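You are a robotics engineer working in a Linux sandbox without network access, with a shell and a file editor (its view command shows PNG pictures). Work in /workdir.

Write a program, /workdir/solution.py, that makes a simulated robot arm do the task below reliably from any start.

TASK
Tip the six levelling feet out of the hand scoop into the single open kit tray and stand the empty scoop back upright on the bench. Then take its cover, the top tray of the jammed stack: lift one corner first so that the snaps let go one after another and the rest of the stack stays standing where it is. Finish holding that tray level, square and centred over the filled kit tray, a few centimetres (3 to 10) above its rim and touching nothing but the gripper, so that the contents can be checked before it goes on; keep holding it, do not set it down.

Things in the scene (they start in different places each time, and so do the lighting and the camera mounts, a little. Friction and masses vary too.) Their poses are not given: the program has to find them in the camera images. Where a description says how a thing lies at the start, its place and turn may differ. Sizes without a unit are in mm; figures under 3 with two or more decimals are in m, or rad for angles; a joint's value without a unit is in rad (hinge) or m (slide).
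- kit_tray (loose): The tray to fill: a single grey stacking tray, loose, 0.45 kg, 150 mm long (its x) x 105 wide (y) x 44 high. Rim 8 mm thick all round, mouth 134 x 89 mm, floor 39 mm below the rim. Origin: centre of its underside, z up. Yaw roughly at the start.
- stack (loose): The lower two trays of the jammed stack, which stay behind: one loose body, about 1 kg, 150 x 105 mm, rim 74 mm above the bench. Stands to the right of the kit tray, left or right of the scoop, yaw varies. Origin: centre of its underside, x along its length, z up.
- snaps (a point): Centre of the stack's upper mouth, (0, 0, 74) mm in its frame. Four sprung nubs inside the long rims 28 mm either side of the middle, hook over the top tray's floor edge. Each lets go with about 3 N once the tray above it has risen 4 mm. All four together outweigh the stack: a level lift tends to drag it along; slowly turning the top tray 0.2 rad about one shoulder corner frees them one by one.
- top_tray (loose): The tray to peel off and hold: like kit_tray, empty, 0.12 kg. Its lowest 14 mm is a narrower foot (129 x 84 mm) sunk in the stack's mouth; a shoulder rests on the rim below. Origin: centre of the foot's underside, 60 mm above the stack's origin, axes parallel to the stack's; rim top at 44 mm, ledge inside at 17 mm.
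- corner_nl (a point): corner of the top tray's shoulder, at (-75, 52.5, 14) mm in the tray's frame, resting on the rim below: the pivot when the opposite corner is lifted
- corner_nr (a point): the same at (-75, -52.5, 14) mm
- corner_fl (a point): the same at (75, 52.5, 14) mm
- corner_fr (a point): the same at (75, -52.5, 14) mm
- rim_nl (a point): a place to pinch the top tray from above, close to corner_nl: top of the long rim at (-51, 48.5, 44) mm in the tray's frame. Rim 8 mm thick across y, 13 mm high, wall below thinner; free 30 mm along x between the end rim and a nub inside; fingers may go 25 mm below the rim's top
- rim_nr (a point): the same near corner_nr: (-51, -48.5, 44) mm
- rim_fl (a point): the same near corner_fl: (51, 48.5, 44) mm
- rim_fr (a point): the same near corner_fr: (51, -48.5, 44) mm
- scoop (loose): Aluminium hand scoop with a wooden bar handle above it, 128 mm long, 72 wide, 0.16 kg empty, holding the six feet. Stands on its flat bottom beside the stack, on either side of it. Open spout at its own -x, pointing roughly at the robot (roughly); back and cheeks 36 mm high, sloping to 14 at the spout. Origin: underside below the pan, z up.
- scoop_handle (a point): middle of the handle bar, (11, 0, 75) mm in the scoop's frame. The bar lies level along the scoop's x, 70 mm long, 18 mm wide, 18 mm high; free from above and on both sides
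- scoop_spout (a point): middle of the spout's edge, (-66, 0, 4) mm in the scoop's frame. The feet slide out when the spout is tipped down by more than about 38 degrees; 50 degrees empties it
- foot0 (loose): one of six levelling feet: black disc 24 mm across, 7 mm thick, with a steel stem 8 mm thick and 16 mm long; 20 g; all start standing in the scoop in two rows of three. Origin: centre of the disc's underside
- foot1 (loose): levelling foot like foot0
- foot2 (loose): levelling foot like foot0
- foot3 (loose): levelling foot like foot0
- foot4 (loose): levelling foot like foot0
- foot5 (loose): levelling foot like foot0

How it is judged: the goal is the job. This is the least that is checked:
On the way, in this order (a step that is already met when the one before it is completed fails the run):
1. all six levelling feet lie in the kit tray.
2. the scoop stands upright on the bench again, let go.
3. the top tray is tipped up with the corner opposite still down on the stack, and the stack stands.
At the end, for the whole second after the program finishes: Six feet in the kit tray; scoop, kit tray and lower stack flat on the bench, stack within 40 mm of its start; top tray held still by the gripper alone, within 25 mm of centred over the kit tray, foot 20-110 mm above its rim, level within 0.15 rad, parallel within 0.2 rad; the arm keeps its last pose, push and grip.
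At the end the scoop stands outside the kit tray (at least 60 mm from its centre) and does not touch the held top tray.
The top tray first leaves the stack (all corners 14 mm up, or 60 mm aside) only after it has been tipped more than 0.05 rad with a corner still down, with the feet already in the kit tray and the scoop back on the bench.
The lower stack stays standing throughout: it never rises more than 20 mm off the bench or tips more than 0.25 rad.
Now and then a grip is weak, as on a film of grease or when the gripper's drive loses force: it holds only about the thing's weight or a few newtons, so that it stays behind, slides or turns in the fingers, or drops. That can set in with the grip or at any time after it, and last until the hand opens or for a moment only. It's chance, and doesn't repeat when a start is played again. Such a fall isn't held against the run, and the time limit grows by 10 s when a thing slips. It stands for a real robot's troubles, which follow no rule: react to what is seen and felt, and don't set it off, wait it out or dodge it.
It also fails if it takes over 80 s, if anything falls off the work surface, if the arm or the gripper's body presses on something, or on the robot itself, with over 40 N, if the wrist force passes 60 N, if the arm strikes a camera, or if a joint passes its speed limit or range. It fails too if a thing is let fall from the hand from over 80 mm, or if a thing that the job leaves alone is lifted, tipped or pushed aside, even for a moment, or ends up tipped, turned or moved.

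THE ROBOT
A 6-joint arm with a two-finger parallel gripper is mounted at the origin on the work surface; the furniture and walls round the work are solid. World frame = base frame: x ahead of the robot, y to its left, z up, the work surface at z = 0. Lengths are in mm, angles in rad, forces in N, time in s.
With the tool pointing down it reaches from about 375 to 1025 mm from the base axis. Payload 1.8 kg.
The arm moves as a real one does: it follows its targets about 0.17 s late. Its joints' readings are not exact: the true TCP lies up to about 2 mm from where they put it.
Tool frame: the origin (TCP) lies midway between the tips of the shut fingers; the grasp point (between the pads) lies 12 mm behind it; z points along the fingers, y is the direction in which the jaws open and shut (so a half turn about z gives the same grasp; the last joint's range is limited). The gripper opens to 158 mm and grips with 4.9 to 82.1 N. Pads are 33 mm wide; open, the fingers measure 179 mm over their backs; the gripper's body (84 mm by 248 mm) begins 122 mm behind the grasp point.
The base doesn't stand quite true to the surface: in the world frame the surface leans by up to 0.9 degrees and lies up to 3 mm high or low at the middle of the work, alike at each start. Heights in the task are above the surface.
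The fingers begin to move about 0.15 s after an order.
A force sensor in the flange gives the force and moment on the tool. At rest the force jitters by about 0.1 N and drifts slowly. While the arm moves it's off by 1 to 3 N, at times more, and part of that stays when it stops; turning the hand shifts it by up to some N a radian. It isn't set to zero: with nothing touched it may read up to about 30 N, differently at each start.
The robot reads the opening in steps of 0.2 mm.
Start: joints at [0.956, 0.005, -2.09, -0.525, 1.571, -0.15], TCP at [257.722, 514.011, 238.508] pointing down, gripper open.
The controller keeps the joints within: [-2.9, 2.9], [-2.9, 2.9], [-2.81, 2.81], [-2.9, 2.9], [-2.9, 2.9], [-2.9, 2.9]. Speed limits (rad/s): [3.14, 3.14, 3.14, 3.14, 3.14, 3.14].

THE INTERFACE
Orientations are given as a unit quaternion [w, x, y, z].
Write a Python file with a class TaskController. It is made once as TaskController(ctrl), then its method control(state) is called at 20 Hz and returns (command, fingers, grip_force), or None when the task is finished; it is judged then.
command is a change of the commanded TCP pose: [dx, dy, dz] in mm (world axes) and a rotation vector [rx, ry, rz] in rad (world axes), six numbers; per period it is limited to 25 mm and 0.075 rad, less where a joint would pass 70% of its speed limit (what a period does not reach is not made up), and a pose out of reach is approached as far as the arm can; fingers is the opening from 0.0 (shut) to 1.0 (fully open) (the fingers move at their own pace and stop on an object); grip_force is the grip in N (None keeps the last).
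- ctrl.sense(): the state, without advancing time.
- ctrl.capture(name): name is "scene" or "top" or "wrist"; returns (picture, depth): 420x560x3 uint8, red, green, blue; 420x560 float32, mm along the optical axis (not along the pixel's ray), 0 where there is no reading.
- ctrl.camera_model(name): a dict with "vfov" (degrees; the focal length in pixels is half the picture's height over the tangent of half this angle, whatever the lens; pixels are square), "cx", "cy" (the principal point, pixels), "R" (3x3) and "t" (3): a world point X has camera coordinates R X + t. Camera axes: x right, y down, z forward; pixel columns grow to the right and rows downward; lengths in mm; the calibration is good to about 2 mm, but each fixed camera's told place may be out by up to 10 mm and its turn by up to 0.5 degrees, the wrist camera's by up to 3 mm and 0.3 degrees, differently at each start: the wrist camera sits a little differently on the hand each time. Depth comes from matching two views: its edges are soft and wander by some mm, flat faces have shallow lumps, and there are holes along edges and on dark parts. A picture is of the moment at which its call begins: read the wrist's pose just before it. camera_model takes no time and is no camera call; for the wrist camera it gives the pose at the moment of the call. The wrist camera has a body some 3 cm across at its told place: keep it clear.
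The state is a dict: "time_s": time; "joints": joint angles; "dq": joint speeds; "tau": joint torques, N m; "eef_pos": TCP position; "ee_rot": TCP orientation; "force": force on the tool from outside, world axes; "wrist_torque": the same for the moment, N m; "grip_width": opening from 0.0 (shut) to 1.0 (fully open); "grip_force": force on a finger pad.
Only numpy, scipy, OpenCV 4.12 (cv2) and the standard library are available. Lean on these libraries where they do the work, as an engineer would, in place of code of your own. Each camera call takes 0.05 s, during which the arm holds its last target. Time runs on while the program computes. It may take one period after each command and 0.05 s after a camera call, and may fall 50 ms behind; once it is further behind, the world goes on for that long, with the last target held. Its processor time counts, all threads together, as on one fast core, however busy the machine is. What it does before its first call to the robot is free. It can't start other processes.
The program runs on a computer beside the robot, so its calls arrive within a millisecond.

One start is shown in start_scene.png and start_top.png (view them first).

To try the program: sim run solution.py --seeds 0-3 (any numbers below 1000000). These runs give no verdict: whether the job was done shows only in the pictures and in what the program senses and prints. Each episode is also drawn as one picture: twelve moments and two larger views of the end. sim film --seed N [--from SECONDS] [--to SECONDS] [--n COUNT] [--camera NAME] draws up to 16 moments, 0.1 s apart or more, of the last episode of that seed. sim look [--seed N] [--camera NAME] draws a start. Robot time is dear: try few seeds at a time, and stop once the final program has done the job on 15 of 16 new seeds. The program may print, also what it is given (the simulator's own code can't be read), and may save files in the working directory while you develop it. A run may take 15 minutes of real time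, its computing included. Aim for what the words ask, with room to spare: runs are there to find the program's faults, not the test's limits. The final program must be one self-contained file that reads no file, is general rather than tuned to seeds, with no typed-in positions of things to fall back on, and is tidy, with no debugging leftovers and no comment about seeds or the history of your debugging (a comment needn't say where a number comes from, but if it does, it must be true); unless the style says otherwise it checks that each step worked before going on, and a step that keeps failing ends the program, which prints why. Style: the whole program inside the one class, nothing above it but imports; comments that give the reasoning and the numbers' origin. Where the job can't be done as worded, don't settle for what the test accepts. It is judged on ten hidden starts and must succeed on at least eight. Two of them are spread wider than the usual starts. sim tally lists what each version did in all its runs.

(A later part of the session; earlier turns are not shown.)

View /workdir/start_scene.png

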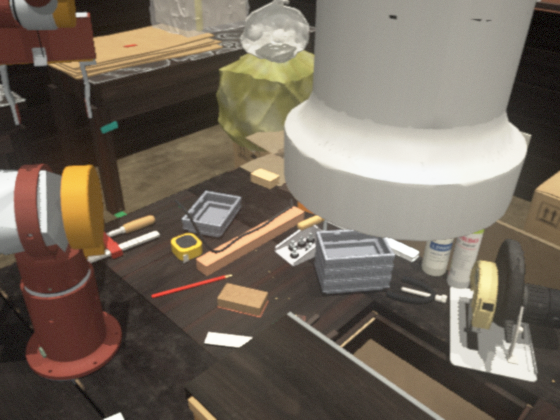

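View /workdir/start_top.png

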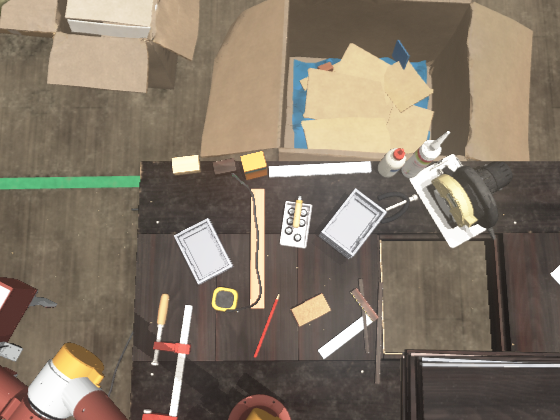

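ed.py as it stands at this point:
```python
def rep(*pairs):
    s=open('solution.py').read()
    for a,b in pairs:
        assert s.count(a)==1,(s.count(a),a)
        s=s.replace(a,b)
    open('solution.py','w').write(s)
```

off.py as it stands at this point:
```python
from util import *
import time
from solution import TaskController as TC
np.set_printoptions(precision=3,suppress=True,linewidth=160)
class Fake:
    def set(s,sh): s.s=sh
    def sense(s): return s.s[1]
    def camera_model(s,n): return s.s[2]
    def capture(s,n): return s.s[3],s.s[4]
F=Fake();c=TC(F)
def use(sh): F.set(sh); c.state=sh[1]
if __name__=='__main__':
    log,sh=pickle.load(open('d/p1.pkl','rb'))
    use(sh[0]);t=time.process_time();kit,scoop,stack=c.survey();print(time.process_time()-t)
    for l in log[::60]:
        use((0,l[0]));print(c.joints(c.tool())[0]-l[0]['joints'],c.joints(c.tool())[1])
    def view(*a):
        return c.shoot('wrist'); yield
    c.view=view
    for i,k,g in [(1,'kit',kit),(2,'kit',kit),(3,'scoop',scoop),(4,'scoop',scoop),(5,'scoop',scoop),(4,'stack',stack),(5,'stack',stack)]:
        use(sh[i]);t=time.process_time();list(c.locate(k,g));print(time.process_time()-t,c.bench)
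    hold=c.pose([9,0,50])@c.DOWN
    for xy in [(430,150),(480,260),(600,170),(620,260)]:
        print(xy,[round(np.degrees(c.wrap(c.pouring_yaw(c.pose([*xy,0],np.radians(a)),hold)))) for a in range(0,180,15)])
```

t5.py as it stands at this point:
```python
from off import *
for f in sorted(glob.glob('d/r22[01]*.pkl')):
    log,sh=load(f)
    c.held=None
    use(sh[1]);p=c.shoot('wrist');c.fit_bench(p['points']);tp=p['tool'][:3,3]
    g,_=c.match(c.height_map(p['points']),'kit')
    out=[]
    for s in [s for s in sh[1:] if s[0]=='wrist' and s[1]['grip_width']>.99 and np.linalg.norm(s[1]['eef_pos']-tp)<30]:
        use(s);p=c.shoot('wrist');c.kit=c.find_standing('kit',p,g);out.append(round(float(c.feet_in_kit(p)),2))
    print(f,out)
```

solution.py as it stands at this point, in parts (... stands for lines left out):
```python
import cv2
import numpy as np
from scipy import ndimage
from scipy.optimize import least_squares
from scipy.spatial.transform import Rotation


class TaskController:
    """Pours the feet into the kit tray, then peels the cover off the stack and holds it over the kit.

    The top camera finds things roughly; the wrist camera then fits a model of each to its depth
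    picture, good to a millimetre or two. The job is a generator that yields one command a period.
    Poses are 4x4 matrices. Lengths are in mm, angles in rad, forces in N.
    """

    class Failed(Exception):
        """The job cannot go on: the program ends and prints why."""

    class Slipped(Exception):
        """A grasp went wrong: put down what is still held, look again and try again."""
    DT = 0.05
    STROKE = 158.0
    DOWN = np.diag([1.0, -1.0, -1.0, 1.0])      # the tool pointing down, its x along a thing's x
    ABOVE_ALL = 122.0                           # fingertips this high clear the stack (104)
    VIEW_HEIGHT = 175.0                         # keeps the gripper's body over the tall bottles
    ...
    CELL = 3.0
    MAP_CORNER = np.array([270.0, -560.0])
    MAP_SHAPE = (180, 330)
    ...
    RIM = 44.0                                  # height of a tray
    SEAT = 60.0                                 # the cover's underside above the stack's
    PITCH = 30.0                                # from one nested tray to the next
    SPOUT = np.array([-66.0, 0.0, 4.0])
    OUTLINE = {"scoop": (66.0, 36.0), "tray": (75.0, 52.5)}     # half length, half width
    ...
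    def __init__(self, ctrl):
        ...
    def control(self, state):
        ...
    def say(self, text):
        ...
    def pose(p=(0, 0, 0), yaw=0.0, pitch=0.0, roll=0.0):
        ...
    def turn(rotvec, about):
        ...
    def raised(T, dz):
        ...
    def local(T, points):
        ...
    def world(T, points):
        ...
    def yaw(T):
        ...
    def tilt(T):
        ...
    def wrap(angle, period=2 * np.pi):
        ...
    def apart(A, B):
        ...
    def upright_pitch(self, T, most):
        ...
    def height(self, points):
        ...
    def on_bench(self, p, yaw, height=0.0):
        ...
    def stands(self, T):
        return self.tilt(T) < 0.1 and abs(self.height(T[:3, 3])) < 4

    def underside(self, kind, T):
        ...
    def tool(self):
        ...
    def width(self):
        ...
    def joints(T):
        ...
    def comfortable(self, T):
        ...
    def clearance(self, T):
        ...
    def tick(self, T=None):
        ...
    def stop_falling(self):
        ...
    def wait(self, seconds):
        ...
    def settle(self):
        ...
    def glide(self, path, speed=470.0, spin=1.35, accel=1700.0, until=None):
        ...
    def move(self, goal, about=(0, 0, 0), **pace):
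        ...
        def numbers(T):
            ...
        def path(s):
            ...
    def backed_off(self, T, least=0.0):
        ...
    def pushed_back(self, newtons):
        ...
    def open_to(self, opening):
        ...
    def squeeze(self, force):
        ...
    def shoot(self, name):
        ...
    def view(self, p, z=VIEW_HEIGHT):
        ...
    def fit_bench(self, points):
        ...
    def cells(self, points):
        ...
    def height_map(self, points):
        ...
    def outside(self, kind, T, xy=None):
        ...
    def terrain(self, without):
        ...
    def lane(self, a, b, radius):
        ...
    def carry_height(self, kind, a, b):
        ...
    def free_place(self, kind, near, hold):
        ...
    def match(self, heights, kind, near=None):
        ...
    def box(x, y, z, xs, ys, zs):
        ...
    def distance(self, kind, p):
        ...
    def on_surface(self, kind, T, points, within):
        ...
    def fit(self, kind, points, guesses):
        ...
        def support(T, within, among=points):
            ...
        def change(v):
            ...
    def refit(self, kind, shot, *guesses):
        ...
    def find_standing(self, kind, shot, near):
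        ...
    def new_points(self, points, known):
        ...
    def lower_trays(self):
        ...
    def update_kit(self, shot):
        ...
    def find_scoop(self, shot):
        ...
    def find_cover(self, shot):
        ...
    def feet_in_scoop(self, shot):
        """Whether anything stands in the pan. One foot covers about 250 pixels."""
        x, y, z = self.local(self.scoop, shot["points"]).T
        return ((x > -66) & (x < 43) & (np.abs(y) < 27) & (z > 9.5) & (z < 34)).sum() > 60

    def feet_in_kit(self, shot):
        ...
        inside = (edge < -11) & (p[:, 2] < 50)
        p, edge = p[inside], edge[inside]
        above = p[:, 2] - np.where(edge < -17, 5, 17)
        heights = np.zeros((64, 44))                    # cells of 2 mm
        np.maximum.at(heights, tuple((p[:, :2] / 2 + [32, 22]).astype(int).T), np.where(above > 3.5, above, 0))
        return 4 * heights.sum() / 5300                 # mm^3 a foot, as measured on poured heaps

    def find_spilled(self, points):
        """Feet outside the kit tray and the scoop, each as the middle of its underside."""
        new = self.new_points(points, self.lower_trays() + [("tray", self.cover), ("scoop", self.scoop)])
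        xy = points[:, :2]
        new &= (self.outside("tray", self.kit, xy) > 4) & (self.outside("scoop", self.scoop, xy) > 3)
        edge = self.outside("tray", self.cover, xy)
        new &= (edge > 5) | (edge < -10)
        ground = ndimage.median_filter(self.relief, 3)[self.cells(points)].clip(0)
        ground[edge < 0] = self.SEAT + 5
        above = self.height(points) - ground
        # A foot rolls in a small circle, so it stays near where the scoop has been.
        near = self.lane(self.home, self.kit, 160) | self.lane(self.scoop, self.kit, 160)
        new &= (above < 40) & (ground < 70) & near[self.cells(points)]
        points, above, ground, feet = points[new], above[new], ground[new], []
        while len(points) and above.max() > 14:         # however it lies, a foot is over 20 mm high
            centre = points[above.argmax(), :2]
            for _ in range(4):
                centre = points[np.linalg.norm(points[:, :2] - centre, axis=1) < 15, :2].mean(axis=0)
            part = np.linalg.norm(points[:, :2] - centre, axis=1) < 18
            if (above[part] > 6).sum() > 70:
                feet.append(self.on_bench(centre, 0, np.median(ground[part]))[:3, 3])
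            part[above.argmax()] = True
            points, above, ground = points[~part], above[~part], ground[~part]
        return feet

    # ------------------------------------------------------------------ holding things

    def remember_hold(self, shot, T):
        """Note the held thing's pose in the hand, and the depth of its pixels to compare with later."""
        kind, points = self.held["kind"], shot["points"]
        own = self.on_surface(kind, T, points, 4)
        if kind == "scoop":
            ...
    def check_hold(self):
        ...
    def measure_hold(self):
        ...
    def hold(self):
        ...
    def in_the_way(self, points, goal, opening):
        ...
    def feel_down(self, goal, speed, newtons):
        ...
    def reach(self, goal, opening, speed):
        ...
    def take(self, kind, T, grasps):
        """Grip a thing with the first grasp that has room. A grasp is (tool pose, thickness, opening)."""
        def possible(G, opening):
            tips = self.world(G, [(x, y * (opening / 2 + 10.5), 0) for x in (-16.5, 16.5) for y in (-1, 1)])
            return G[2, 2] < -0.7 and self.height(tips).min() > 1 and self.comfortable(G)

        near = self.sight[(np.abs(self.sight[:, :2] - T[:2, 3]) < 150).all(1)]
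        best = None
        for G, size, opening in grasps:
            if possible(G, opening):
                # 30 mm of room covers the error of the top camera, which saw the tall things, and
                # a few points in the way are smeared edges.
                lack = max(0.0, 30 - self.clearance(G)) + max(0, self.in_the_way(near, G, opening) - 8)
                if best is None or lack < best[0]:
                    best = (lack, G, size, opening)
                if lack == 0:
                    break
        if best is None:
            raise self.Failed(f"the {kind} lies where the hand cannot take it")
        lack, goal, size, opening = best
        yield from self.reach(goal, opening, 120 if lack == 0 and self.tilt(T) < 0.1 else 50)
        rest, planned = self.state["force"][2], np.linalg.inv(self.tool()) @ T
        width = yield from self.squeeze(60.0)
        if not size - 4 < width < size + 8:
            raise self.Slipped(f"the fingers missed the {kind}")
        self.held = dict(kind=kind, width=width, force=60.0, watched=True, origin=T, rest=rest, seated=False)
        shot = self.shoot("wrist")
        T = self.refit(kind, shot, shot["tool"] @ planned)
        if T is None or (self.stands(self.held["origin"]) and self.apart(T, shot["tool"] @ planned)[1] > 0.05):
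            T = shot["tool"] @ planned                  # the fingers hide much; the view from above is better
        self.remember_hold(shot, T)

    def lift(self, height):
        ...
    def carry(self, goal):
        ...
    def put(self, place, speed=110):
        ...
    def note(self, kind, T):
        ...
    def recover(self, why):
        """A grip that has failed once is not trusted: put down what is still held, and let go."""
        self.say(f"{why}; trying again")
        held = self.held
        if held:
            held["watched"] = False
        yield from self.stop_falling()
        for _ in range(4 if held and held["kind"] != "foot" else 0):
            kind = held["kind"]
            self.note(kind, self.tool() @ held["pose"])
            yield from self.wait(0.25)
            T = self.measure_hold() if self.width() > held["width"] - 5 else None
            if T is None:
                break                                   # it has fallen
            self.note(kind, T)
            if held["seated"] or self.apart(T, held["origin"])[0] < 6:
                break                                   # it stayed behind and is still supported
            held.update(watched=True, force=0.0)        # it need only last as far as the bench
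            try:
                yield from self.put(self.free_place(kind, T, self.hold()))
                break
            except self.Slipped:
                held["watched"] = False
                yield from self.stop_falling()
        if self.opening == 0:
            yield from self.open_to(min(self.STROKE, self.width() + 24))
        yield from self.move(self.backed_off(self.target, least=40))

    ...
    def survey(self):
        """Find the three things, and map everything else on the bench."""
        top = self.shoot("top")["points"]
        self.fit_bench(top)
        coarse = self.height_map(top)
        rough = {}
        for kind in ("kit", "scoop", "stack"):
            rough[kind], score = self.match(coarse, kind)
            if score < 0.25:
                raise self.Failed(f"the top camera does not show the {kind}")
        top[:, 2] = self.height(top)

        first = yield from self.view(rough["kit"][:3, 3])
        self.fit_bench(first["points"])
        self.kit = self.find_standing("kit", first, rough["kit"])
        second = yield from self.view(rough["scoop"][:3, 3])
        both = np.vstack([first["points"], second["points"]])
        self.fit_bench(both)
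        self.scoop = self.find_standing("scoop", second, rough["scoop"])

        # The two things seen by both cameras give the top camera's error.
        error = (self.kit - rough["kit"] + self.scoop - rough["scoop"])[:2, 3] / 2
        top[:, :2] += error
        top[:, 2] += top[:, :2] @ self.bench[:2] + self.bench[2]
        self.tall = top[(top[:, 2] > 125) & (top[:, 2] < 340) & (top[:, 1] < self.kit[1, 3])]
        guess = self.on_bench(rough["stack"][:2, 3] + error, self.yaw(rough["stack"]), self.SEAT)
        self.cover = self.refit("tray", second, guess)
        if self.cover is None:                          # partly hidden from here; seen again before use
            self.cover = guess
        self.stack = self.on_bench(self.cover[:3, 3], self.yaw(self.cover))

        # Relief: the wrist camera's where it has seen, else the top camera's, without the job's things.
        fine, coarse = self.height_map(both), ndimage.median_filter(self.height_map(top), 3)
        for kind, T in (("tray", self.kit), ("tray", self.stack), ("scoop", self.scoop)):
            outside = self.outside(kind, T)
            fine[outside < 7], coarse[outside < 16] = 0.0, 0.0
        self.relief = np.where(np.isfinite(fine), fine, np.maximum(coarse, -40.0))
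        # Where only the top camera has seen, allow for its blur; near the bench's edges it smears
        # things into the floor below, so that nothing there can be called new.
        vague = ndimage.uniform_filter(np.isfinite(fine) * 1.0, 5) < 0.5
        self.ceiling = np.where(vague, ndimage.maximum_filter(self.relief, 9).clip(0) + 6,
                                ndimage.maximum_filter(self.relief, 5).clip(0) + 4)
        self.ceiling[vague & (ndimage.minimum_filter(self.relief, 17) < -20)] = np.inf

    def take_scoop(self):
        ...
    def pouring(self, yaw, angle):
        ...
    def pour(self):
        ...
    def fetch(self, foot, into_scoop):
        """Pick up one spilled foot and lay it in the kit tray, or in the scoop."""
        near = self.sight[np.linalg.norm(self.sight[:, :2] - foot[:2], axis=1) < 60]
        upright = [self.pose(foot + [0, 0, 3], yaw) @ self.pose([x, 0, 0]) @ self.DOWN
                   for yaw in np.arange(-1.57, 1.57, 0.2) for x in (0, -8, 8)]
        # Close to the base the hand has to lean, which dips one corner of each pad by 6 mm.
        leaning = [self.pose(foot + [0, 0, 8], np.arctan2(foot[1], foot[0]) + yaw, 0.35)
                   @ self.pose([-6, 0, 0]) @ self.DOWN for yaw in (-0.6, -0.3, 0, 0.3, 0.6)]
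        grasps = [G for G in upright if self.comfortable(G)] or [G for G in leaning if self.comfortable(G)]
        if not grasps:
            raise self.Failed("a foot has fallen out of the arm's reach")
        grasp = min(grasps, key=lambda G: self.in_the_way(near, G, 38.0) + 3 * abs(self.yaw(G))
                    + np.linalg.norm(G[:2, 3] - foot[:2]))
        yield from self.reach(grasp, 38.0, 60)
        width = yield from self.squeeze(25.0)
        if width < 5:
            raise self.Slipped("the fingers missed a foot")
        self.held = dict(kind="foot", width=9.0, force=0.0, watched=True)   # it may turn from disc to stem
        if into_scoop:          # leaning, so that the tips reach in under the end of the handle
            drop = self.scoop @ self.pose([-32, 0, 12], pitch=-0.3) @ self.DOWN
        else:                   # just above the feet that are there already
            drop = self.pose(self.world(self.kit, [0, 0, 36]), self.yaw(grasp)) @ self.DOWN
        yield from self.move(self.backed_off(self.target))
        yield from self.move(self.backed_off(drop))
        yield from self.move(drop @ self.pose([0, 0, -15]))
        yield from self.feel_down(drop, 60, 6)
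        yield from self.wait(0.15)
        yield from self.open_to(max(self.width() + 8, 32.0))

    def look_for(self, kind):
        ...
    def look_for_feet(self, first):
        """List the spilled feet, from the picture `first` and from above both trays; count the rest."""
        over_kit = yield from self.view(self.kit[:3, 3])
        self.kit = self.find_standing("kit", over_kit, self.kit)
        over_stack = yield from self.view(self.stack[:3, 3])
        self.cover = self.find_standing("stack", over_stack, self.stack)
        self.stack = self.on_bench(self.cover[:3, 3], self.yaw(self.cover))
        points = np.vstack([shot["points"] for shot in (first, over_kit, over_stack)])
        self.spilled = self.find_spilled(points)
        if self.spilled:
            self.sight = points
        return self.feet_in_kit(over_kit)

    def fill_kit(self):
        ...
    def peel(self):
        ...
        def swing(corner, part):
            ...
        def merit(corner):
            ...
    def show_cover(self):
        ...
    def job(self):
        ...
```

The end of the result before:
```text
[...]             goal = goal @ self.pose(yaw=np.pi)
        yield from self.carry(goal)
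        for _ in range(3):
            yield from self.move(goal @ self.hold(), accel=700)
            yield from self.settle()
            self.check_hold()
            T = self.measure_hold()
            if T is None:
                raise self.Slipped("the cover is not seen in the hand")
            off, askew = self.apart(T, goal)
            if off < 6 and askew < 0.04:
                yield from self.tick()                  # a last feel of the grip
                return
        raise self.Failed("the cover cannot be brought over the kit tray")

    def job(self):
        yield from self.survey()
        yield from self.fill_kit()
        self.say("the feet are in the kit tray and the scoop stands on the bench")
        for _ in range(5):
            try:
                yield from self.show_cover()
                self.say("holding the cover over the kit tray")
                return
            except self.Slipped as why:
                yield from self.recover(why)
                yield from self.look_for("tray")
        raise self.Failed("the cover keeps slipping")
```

```bash
cd /workdir; cat > e7.py <<'E'
from ed import rep
rep(
("""            T = self.measure_hold() if self.width() > held["width"] - 5 else None
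            if T is None:
                break                                   # it has fallen
""","""            if self.width() < held["width"] - 5 or self.state["grip_force"] < 0.2:
                break                                   # it has fallen
            T = self.measure_hold()
            if T is None:                               # felt but not made out: lower it by feel
                held.pop("pixels", None)
                T = self.tool() @ held["pose"]
"""),
("self.tilt(T) < 0.1 and abs(self.height","self.tilt(T) < 0.07 and abs(self.height"),
("""depth
    picture, good to a millimetre or two. The job is a generator that yields one command a period.
""","""depth
    picture, good to a few millimetres. The job is a generator that yields one command a period.
"""),
("""        self.held = dict(kind=kind, width=width, force=60.0, watched=True, origin=T, rest=rest, seated=False)
""","""        # watched: whether tick() and check_hold() look out for slips; origin: where it was taken;
        # rest: the force reading with an empty hand; seated: it is still nested in another tray.
        self.held = dict(kind=kind, width=width, force=self.grip, watched=True, origin=T, rest=rest, seated=False)
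"""),
)
E
python3 e7.py; cat > t6.py <<'E'
from off import *
for f in sorted(glob.glob('d/r22[01]*.pkl')):
    log,sh=load(f); c.__init__(F); c.say=lambda t:0
    it=iter(sh[1:3])
    def view(*a):
        use(next(it)); return c.shoot('wrist'); yield
    c.view=view; use(sh[0])
    top=c.shoot('top')['points'];c.fit_bench(top);H=c.height_map(top);o=[]
    for k,m in (('kit','tray'),('scoop','scoop'),('stack','tray')):
        T,s=c.match(H,k);H2=H.copy();H2[c.outside(m,T)<10]=0;o.append(f"{s:.2f}/{c.match(H2,k)[1]:.2f}")
    c.bench=np.zeros(3); list(c.survey()); c.home=c.scoop
    P=c.free_place('scoop',c.home,c.pose([9,0,50])@c.DOWN)
    n=[];keep=c.scoop
    for s in sh[3:]:
        if s[0]=='wrist' and s[1]['grip_width']>.99 and np.linalg.norm(s[1]['eef_pos'][:2]-keep[:2,3]+[35,0])<20:
            use(s);p=c.shoot('wrist');T=c.refit('scoop',p,keep)
            if T is not None:
                x,y,z=c.local(T,p['points']).T;n.append(int(((x > -66) & (x < 43) & (np.abs(y) < 27) & (z > 9.5) & (z < 34)).sum()))
    print(f[2:10],o,'scoop',keep[:2,3].round(),'shift',(P-keep)[:2,3].round(),round(c.yaw(P)-c.yaw(keep),2),'pan',n)
E
OMP_NUM_THREADS=1 python3 t6.py
```

```text
r2201787 ['0.85/0.31', '0.67/0.22', '0.54/0.18'] scoop [ 557. -271.] shift [ 1. -1.] 0.0 pan [0]
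r2201851 ['0.74/0.33', '0.70/0.22', '0.62/0.17'] scoop [ 542. -111.] shift [1. 1.] 0.0 pan [0]
r2204383 ['0.86/0.35', '0.79/0.22', '0.59/0.17'] scoop [ 551. -124.] shift [ 1. -1.] 0.0 pan [0]
r2204556 ['0.80/0.33', '0.65/0.23', '0.68/0.18'] scoop [ 521. -301.] shift [ 7. 11.] 0.0 pan []
r2204665 ['0.74/0.31', '0.67/0.23', '0.68/0.18'] scoop [ 525. -291.] shift [ 6. 10.] 0.0 pan [0]
r2208184 ['0.80/0.33', '0.65/0.23', '0.68/0.18'] scoop [ 521. -301.] shift [ 7. 11.] 0.0 pan [0]
r2209485 ['0.74/0.31', '0.67/0.23', '0.68/0.18'] scoop [ 525. -290.] shift [ 0. 12.] 0.0 pan [0]
r2209963 ['0.81/0.32', '0.72/0.31', '0.60/0.18'] scoop [ 557. -253.] shift [ 1. -1.] 0.0 pan []
r2210941 ['0.81/0.32', '0.72/0.31', '0.60/0.18'] scoop [ 557. -253.] shift [ 1. -1.] 0.0 pan []
r2212179 ['0.75/0.32', '0.82/0.32', '0.57/0.17'] scoop [ 498. -111.] shift [0. 1.] 0.0 pan [0]
r2212601 ['0.87/0.30', '0.71/0.22', '0.65/0.18'] scoop [ 488. -265.] shift [ 1. -1.] 0.0 pan [0]
r2212739 ['0.78/0.30', '0.67/0.24', '0.59/0.17'] scoop [ 487. -294.] shift [-10.   4.] 0.0 pan [0]
r2212757 ['0.82/0.30', '0.77/0.26', '0.56/0.18'] scoop [565. -89.] shift [-1. -0.] 0.0 pan [0, 1]
r2214087 ['0.82/0.30', '0.77/0.26', '0.56/0.18'] scoop [565. -89.] shift [-1. -0.] 0.0 pan [0]
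r2215308 ['0.74/0.27', '0.72/0.23', '0.65/0.18'] scoop [ 513. -225.] shift [0. 1.] 0.0 pan [0]
r2215372 ['0.79/0.31', '0.72/0.22', '0.64/0.18'] scoop [ 526. -296.] shift [5. 9.] 0.0 pan [0]
r2215692 ['0.82/0.33', '0.66/0.22', '0.56/0.17'] scoop [ 537. -301.] shift [-3. 11.] 0.0 pan [771, 0]
r2216152 ['0.78/0.33', '0.71/0.21', '0.59/0.18'] scoop [ 528. -274.] shift [3. 8.] -0.0 pan []
r2218199 ['0.82/0.33', '0.71/0.22', '0.59/0.17'] scoop [ 511. -275.] shift [-1. -0.] 0.35 pan [0]
r2218304 ['0.83/0.29', '0.64/0.23', '0.67/0.18'] scoop [ 559. -305.] shift [2. 9.] 0.0 pan [0, 1]
r2218468 ['0.80/0.31', '0.70/0.22', '0.63/0.18'] scoop [ 559. -242.] shift [-1.  0.] 0.0 pan [0]
r2218738 ['0.80/0.31', '0.60/0.23', '0.58/0.18'] scoop [ 529. -303.] shift [ 5. 10.] 0.0 pan [1, 0, 0]
```

```bash
cd /workdir; python3 - <<'E'
from ed import rep
rep(("One foot covers about 250 pixels.","An empty pan gives next to no points, a foot over 100."),
("(z < 34)).sum() > 60","(z < 34)).sum() > 35"),
("            if score < 0.25:\n","            if score < 0.35:                            # the real things score over 0.5\n"))
E
sim run solution.py --seeds 100-107
```

```text
seed 100: ran (82.13 s, 2.02 s of it while the program computed)
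  peaks (forces smoothed over 0.04 s; joint_speed as a share of its limit): {'wrist_N': 44.39, 'joint_speed': 0.53}
  printed:
      7.7 s  the scoop has moved in the fingers; trying again
     33.6 s  1 feet spilled, the scoop is empty
     35.6 s  the fingers met something on the way down; trying again
     41.3 s  1 feet spilled, the scoop is empty
     43.4 s  the fingers met something on the way down; trying again
     49.2 s  1 feet spilled, the scoop is empty
     51.4 s  the fingers met something on the way down; trying again
     57.1 s  1 feet spilled, the scoop is empty
     59.3 s  the fingers met something on the way down; trying again
     65.0 s  1 feet spilled, the scoop is empty
     67.2 s  the fingers met something on the way down; trying again
     72.8 s  1 feet spilled, the scoop is empty
     75.0 s  the fingers met something on the way down; trying again
     80.7 s  1 feet spilled, the scoop is empty
     80.7 s  stopped: the feet could not all be brought into the kit tray
seed 101: ran (43.01 s, 1.21 s of it while the program computed)
  peaks (forces smoothed over 0.04 s; joint_speed as a share of its limit): {'wrist_N': 9.62, 'joint_speed': 0.45}
  printed:
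     29.2 s  the feet are in the kit tray and the scoop stands on the bench
     41.7 s  holding the cover over the kit tray
seed 102: ran (37.63 s, 1.28 s of it while the program computed)
  peaks (forces smoothed over 0.04 s; joint_speed as a share of its limit): {'wrist_N': 10.76, 'joint_speed': 0.53}
  printed:
     24.7 s  the feet are in the kit tray and the scoop stands on the bench
     36.3 s  holding the cover over the kit tray
seed 103: ran (37.83 s, 1.07 s of it while the program computed)
  peaks (forces smoothed over 0.04 s; joint_speed as a share of its limit): {'wrist_N': 11.95, 'joint_speed': 0.51}
  printed:
     23.9 s  the feet are in the kit tray and the scoop stands on the bench
     36.5 s  holding the cover over the kit tray
seed 104: ran (38.28 s, 1.63 s of it while the program computed)
  peaks (forces smoothed over 0.04 s; joint_speed as a share of its limit): {'wrist_N': 11.05, 'joint_speed': 0.43}
  printed:
     27.2 s  the feet are in the kit tray and the scoop stands on the bench
     37.0 s  holding the cover over the kit tray
seed 105: ran (38.84 s, 1.34 s of it while the program computed)
  peaks (forces smoothed over 0.04 s; joint_speed as a share of its limit): {'wrist_N': 17.76, 'joint_speed': 0.39}
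  printed:
     26.1 s  the feet are in the kit tray and the scoop stands on the bench
     37.5 s  holding the cover over the kit tray
seed 106: ran (41.52 s, 1.32 s of it while the program computed)
  peaks (forces smoothed over 0.04 s; joint_speed as a share of its limit): {'wrist_N': 11.49, 'joint_speed': 0.4}
  printed:
     28.2 s  the feet are in the kit tray and the scoop stands on the bench
     40.2 s  holding the cover over the kit tray
seed 107: ran (38.57 s, 1.02 s of it while the program computed)
  peaks (forces smoothed over 0.04 s; joint_speed as a share of its limit): {'wrist_N': 13.95, 'joint_speed': 0.39}
  printed:
     25.3 s  the feet are in the kit tray and the scoop stands on the bench
     37.3 s  holding the cover over the kit tray
seed 100 drawn, picture: /workdir/pics/film_37_100.png
seed 101 drawn, picture: /workdir/pics/film_37_101.png
seed 102 drawn, picture: /workdir/pics/film_37_102.png
seed 103 drawn, picture: /workdir/pics/film_37_103.png
seed 104 drawn, picture: /workdir/pics/film_37_104.png
seed 105 drawn, picture: /workdir/pics/film_37_105.png
seed 106 drawn, picture: /workdir/pics/film_37_106.png
seed 107 drawn, picture: /workdir/pics/film_37_107.png
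8 run
```

View /workdir/pics/film_37_100.png

```bash
cd /workdir; sim film --seed 100 --from 30.5 --to 36.2 --n 12 --camera wrist
```

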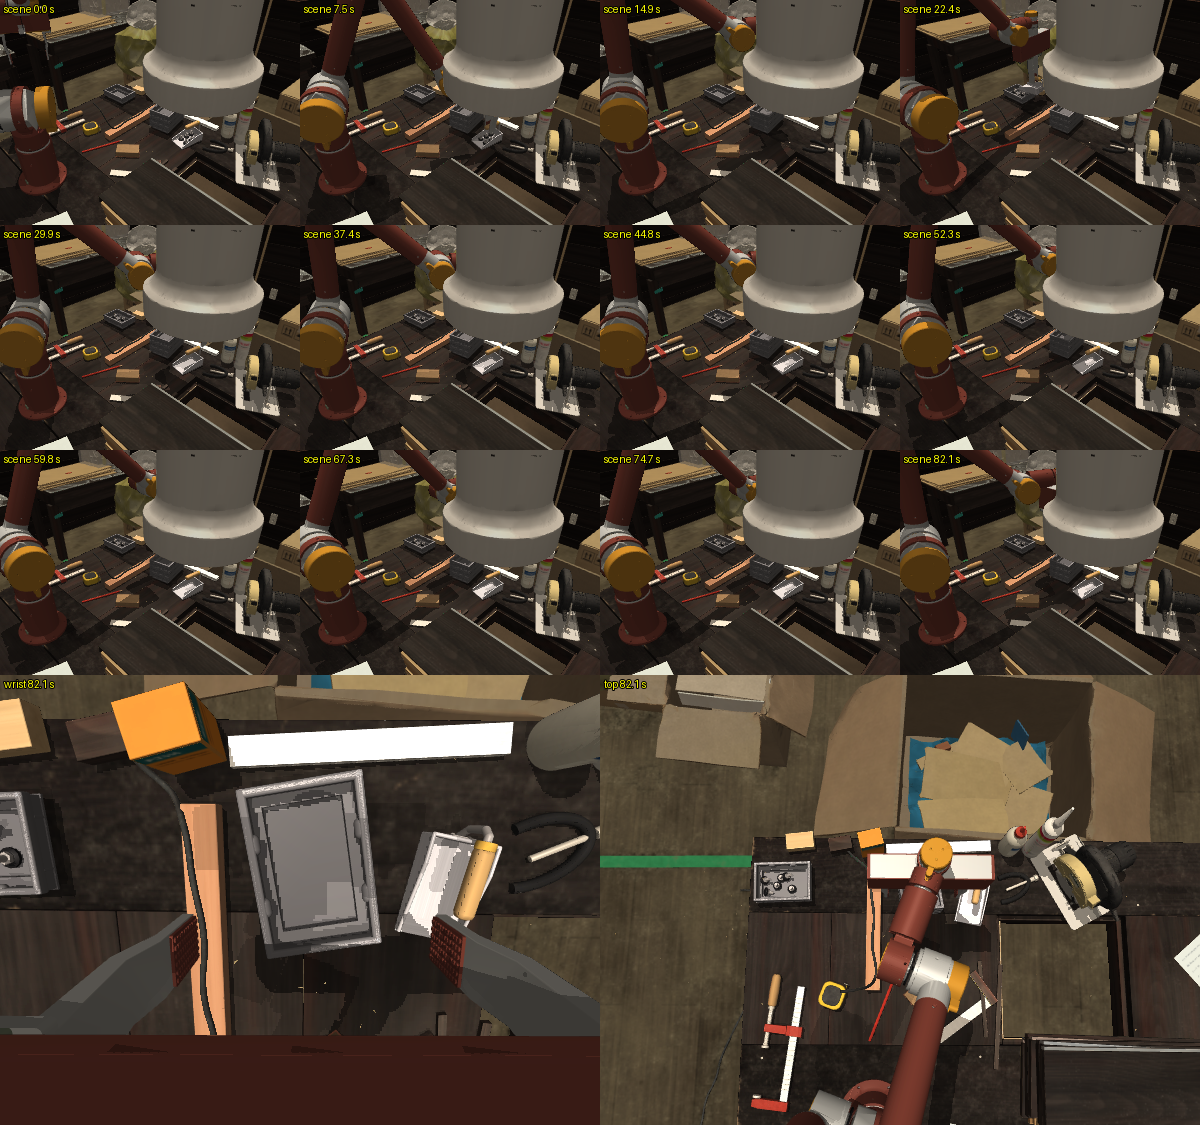

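```text
picture: /workdir/pics/part_5_100.png
```

View /workdir/pics/part_5_100.png

```bash
cd /workdir; cat solution.py devtail.py > dev.py; cat >> dev.py <<'E'
def _stop(s,f,i):
    raise s.Failed('dev stop')
    yield
TaskController.fetch=_stop
E
sim run dev.py --seeds 100
```

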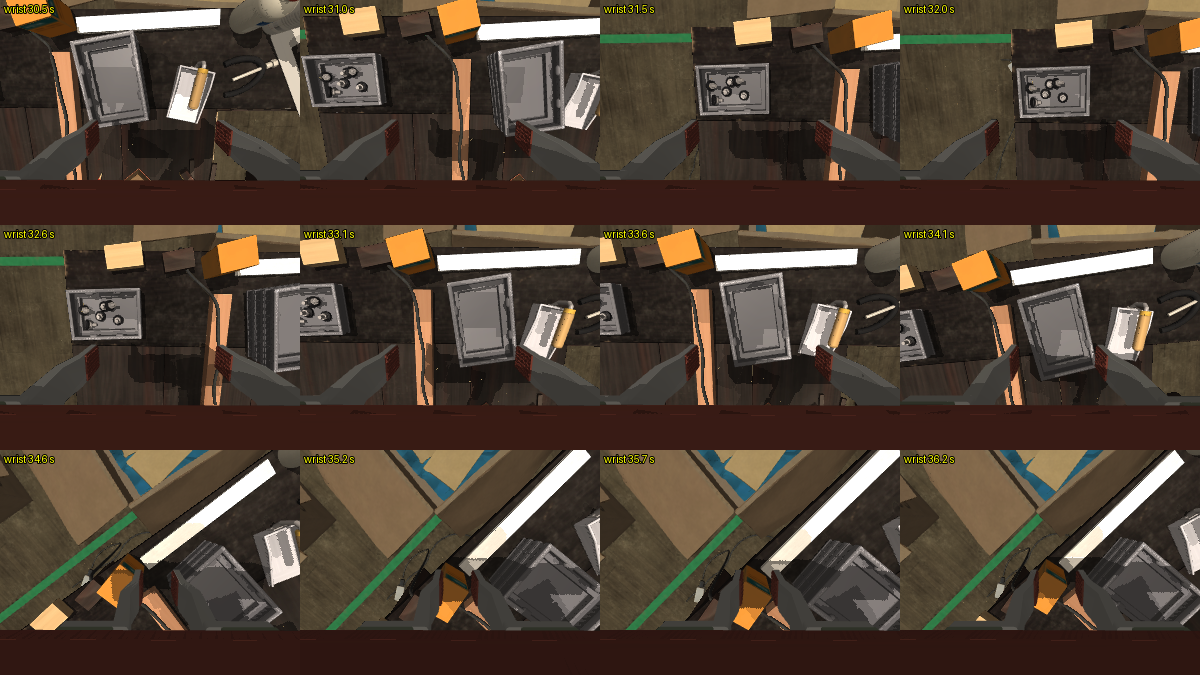

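```text
seed 100: ran (41.63 s, 1.62 s of it while the program computed)
  peaks (forces smoothed over 0.04 s; joint_speed as a share of its limit): {'wrist_N': 9.12, 'joint_speed': 0.38}
  printed:
      7.4 s    took scoop [ 553.3 -259.6    2.7] yaw -0.21 tilt 0.02 h 0.2 clear 100 w 17 tooltilt 0.02 dev [1.1, 0.01]
     17.5 s    put [ 552.  -260.     2.5] yaw -0.21 tilt 0.02 h 0.0
     28.8 s    count 6.1
     28.8 s  the feet are in the kit tray and the scoop stands on the bench
     30.9 s    took tray [ 579.7 -111.5   60.6] yaw 0.15 tilt 0.01 h 59.9 clear 148 w 105 tooltilt 0.01 dev [1.17, 0.0]
     39.9 s    [48] fit tray n=63 [594.8 246.8  95.8] yaw 1.61 tilt 0.02 h 99.8
     40.1 s  holding the cover over the kit tray
    /workdir/d/r2224205.pkl kit [593.5 247.8  -4.3] yaw -1.53 tilt 0.01 h -0.3
seed 100 drawn, picture: /workdir/pics/film_38_100.png
1 run
```

```bash
cd /workdir; cp solution.py old.py; cat > e8.py <<'E'
from ed import rep
s=open('solution.py').read()
def block(a,b): return s[s.index(a):s.index(b)]
rep(
("""        # Relief: the wrist camera's where it has seen, else the top camera's, without the job's things.
""","""        # Relief, without the job's things: the wrist camera's, except where it has seen nothing, or
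        # only the base of something whose top was out of its picture.
"""),
("np.where(np.isfinite(fine), fine, np.maximum(coarse, -40.0))","np.where(fine > coarse - 15, fine, np.maximum(coarse, -40.0))"),
(block("    def find_spilled(","    # ------------------------------------------------------------------ holding"),'''    def find_spilled(self, points, colours):
        """Feet outside the kit tray and the scoop, each as the middle of its underside."""
        xy = points[:, :2]
        edge = self.outside("tray", self.cover, xy)
        free = ((self.outside("tray", self.kit, xy) > 4) & (self.outside("scoop", self.scoop, xy) > 3)
                & ((edge > 5) | (edge < -10)))
        ground = ndimage.median_filter(self.relief, 3)[self.cells(points)].clip(0)
        ground[edge < 0] = self.SEAT + 5                # the cover's floor
        above = self.height(points) - ground
        taller = xy[free & (above > 40)]
        # A foot rolls in a small circle, so it stays near where the scoop has been.
        near = self.lane(self.home, self.kit, 160) | self.lane(self.scoop, self.kit, 160)
        new = self.new_points(points, self.lower_trays() + [("tray", self.cover), ("scoop", self.scoop)])
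        left = np.flatnonzero(new & free & (above < 40) & (ground < 70) & near[self.cells(points)])
        feet = []
        while len(left) and above[left].max() > 14:     # however it lies, a foot is about 20 mm high
            peak = left[above[left].argmax()]
            centre = xy[peak]
            for _ in range(4):
                centre = xy[left[np.linalg.norm(xy[left] - centre, axis=1) < 15]].mean(axis=0)
            part = left[np.linalg.norm(xy[left] - centre, axis=1) < 18]
            colour = colours[part].mean(axis=0)
            # Big enough, black and steel, and not the lower part of something taller.
            if ((above[part] > 6).sum() > 70 and np.ptp(colour) < 0.3 * colour.max()
                    and (np.linalg.norm(taller - centre, axis=1) < 12).sum() < 20):
                feet.append(self.on_bench(centre, 0, np.median(ground[part]))[:3, 3])
            left = np.setdiff1d(left, [*part, peak])
        return feet

'''),
("""        points = np.vstack([shot["points"] for shot in (first, over_kit, over_stack)])
        self.spilled = self.find_spilled(points)
        if self.spilled:
            self.sight = points
        return self.feet_in_kit(over_kit)
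""","""        points, colours = (np.vstack([shot[key] for shot in (first, over_kit, over_stack)])
                           for key in ("points", "colours"))
        count = self.feet_in_kit(over_kit)
        # Six feet measure 5.5 to 6.5. With that many in the tray, a lump on the bench is something else.
        self.spilled = self.find_spilled(points, colours) if count < 5.45 else []
        if self.spilled:
            self.sight = points
        return count
"""),
)
E
python3 e8.py; cat > t7.py <<'E'
from off import *
import old, re
src=open('solution.py').read().replace("            # Big enough,","            LOG.append((int((above[part]>6).sum()),centre.round().tolist(),round(float(np.ptp(colour)/colour.max()),2),int((np.linalg.norm(taller - centre, axis=1) < 12).sum())))\n            # Big")
LOG=[];ns={'LOG':LOG};exec(src,ns)
import off
for f in sorted(glob.glob('d/r22[012]*.pkl')):
  log,sh=load(f)
  res=[]
  for K in (old.TaskController,ns['TaskController']):
    c=off.c=K(F); c.say=lambda t:0
    it=iter(sh[1:3])
    def view(*a):
        use(next(it)); return c.shoot('wrist'); yield
    c.view=view; use(sh[0]); list(c.survey()); c.home=c.scoop
    V=[i for i,s in enumerate(sh) if i>3 and s[0]=='wrist' and s[1]['grip_width']>.99]
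    k=[i for i in V if np.linalg.norm(sh[i][1]['eef_pos']-sh[1][1]['eef_pos'])<30 and i+1 in V and i-1 in V]
    if not k: continue
    i=k[0];S=[]
    for j in (i-1,i,i+1): use(sh[j]);S.append(c.shoot('wrist'))
    T=c.find_scoop(S[0]); c.scoop=T if T is not None else c.scoop
    c.kit=c.find_standing('kit',S[1],c.kit);c.cover=c.find_standing('stack',S[2],c.stack);c.stack=c.on_bench(c.cover[:3,3],c.yaw(c.cover))
    P=np.vstack([s['points'] for s in S]);C=np.vstack([s['colours'] for s in S]);LOG.clear()
    res.append(len(c.find_spilled(P) if K is old.TaskController else c.find_spilled(P,C)))
  if res: print(f[2:10],res,round(c.feet_in_kit(S[1]),1),sorted(LOG)[::-1][:3])
E
OMP_NUM_THREADS=1 python3 t7.py
```

```text
r2201787 [0, 0] 6.0 [(20, [497.0, -74.0], 0.03, 0), (18, [554.0, -76.0], 0.03, 0)]
r2201851 [0, 0] 6.5 []
r2204383 [0, 0] 5.6 []
r2204665 [0, 0] 6.2 [(12, [468.0, -87.0], 0.04, 0), (11, [521.0, -75.0], 0.04, 0), (2, [476.0, -169.0], 0.04, 0)]
r2208184 [0, 0] 6.1 [(3, [441.0, -90.0], 0.11, 0), (1, [515.0, -157.0], 0.06, 0), (1, [402.0, -7.0], 0.52, 0)]
r2209485 [0, 0] 5.6 [(12, [468.0, -87.0], 0.03, 2), (5, [518.0, -76.0], 0.03, 0)]
r2212179 [0, 0] 5.9 [(3, [623.0, 299.0], 0.28, 0)]
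r2212601 [0, 0] 6.3 [(24, [477.0, -64.0], 0.01, 0), (7, [530.0, -72.0], 0.0, 0)]
r2212739 [0, 0] 5.7 [(1, [551.0, -93.0], 0.08, 0)]
r2212757 [3, 3] 3.2 [(511, [556.0, 237.0], 0.01, 0), (438, [508.0, 213.0], 0.04, 0), (227, [508.0, 293.0], 0.02, 0)]
r2214087 [3, 3] 3.1 [(145, [299.0, 169.0], 0.03, 0), (142, [364.0, 164.0], 0.02, 0), (137, [347.0, 210.0], 0.03, 0)]
r2215308 [0, 0] 6.4 [(9, [581.0, -60.0], 0.08, 2), (1, [528.0, -59.0], 0.06, 0)]
r2215372 [0, 0] 6.4 []
r2215692 [0, 0] 0.3 [(12, [528.0, -110.0], 0.05, 0), (7, [582.0, -95.0], 0.05, 0)]
r2216152 [0, 0] 0.1 [(19, [715.0, -13.0], 0.74, 1192), (3, [458.0, -159.0], 0.03, 0), (1, [532.0, -82.0], 0.03, 0)]
r2218199 [0, 0] 6.5 [(4, [554.0, -90.0], 0.05, 1)]
r2218304 [0, 0] 5.8 [(1, [603.0, 302.0], 0.28, 0), (1, [476.0, -7.0], 0.21, 0)]
r2218468 [0, 0] 5.3 [(9, [622.0, 297.0], 0.29, 0)]
r2218738 [2, 2] 3.5 [(297, [419.0, 138.0], 0.04, 0), (99, [437.0, 172.0], 0.01, 0), (6, [552.0, -115.0], 0.08, 0)]
r2224205 [1, 0] 6.0 [(91, [712.0, -14.0], 0.58, 246)]
```

```bash
cd /workdir; python3 - <<'E'
from ed import rep
rep(("Six feet measure 5.5 to 6.5. With that many in the tray, a lump on the bench is something else.","Six feet mostly measure 5.5 to 6.5. With that many in the tray, nothing needs fetching."),
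("""        yield from self.reach(grasp, 38.0, 60)
""","""        if self.in_the_way(near, grasp, 38.0) > 200:
            raise self.Failed("a foot has fallen where the fingers cannot get round it")
        yield from self.reach(grasp, 38.0, 60)
"""),
("        if best is None:\n","        if best is None or best[0] > 200:\n"))
E
cat > ends.py <<'E'
import cv2,numpy as np,sys
a=[]
for f in sys.argv[1:]:
    im=cv2.imread(f);w=cv2.resize(im[675:,:600],(400,300));t=cv2.resize(im[790:990,720:1080],(400,222));s=cv2.resize(im[450+60:450+180,900+70:900+250],(400,267))
    x=np.vstack([w,t,s]);cv2.putText(x,f[-7:-4],(5,290),0,.8,(0,255,255),2);a.append(x)
while len(a)%4:a.append(a[0]*0)
cv2.imwrite('m.png',np.vstack([np.hstack(a[i:i+4]) for i in range(0,len(a),4)]))
E
python3 ends.py pics/film_37_10[1-7].png; sim run solution.py --seeds 200-207
```

View /workdir/m.png

```text
seed 200: ran (42.29 s, 0.99 s of it while the program computed)
  peaks (forces smoothed over 0.04 s; joint_speed as a share of its limit): {'wrist_N': 12.26, 'joint_speed': 0.41}
  printed:
     30.4 s  the feet are in the kit tray and the scoop stands on the bench
     41.0 s  holding the cover over the kit tray
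seed 201: ran (41.07 s, 1.17 s of it while the program computed)
  peaks (forces smoothed over 0.04 s; joint_speed as a share of its limit): {'wrist_N': 7.2, 'joint_speed': 0.4}
  printed:
     28.9 s  the feet are in the kit tray and the scoop stands on the bench
     39.8 s  holding the cover over the kit tray
seed 202: ran (38.11 s, 1.16 s of it while the program computed)
  peaks (forces smoothed over 0.04 s; joint_speed as a share of its limit): {'wrist_N': 10.96, 'joint_speed': 0.41}
  printed:
     25.6 s  the feet are in the kit tray and the scoop stands on the bench
     36.8 s  holding the cover over the kit tray
seed 203: ran (39.83 s, 1.63 s of it while the program computed)
  peaks (forces smoothed over 0.04 s; joint_speed as a share of its limit): {'wrist_N': 6.78, 'joint_speed': 0.5}
  printed:
     27.5 s  the feet are in the kit tray and the scoop stands on the bench
     38.5 s  holding the cover over the kit tray
seed 204: ran (36.15 s, 0.9 s of it while the program computed)
  peaks (forces smoothed over 0.04 s; joint_speed as a share of its limit): {'wrist_N': 14.83, 'joint_speed': 0.4}
  printed:
     23.5 s  the feet are in the kit tray and the scoop stands on the bench
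     34.9 s  holding the cover over the kit tray
seed 205: ran (41.5 s, 1.15 s of it while the program computed)
  peaks (forces smoothed over 0.04 s; joint_speed as a share of its limit): {'wrist_N': 9.61, 'joint_speed': 0.45}
  printed:
     29.4 s  the feet are in the kit tray and the scoop stands on the bench
     40.2 s  holding the cover over the kit tray
seed 206: ran (42.11 s, 1.56 s of it while the program computed)
  peaks (forces smoothed over 0.04 s; joint_speed as a share of its limit): {'wrist_N': 16.71, 'joint_speed': 0.4}
  printed:
     29.2 s  the feet are in the kit tray and the scoop stands on the bench
     40.8 s  holding the cover over the kit tray
seed 207: ran (46.09 s, 1.84 s of it while the program computed)
  peaks (forces smoothed over 0.04 s; joint_speed as a share of its limit): {'wrist_N': 11.16, 'joint_speed': 0.41}
  printed:
     30.8 s  the feet are in the kit tray and the scoop stands on the bench
     32.8 s  the grip on the tray has gone weak; trying again
     44.8 s  holding the cover over the kit tray
seed 200 drawn, picture: /workdir/pics/film_46_200.png
seed 201 drawn, picture: /workdir/pics/film_46_201.png
seed 202 drawn, picture: /workdir/pics/film_46_202.png
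seed 203 drawn, picture: /workdir/pics/film_46_203.png
seed 204 drawn, picture: /workdir/pics/film_46_204.png
seed 205 drawn, picture: /workdir/pics/film_46_205.png
seed 206 drawn, picture: /workdir/pics/film_46_206.png
seed 207 drawn, picture: /workdir/pics/film_46_207.png
8 run
```

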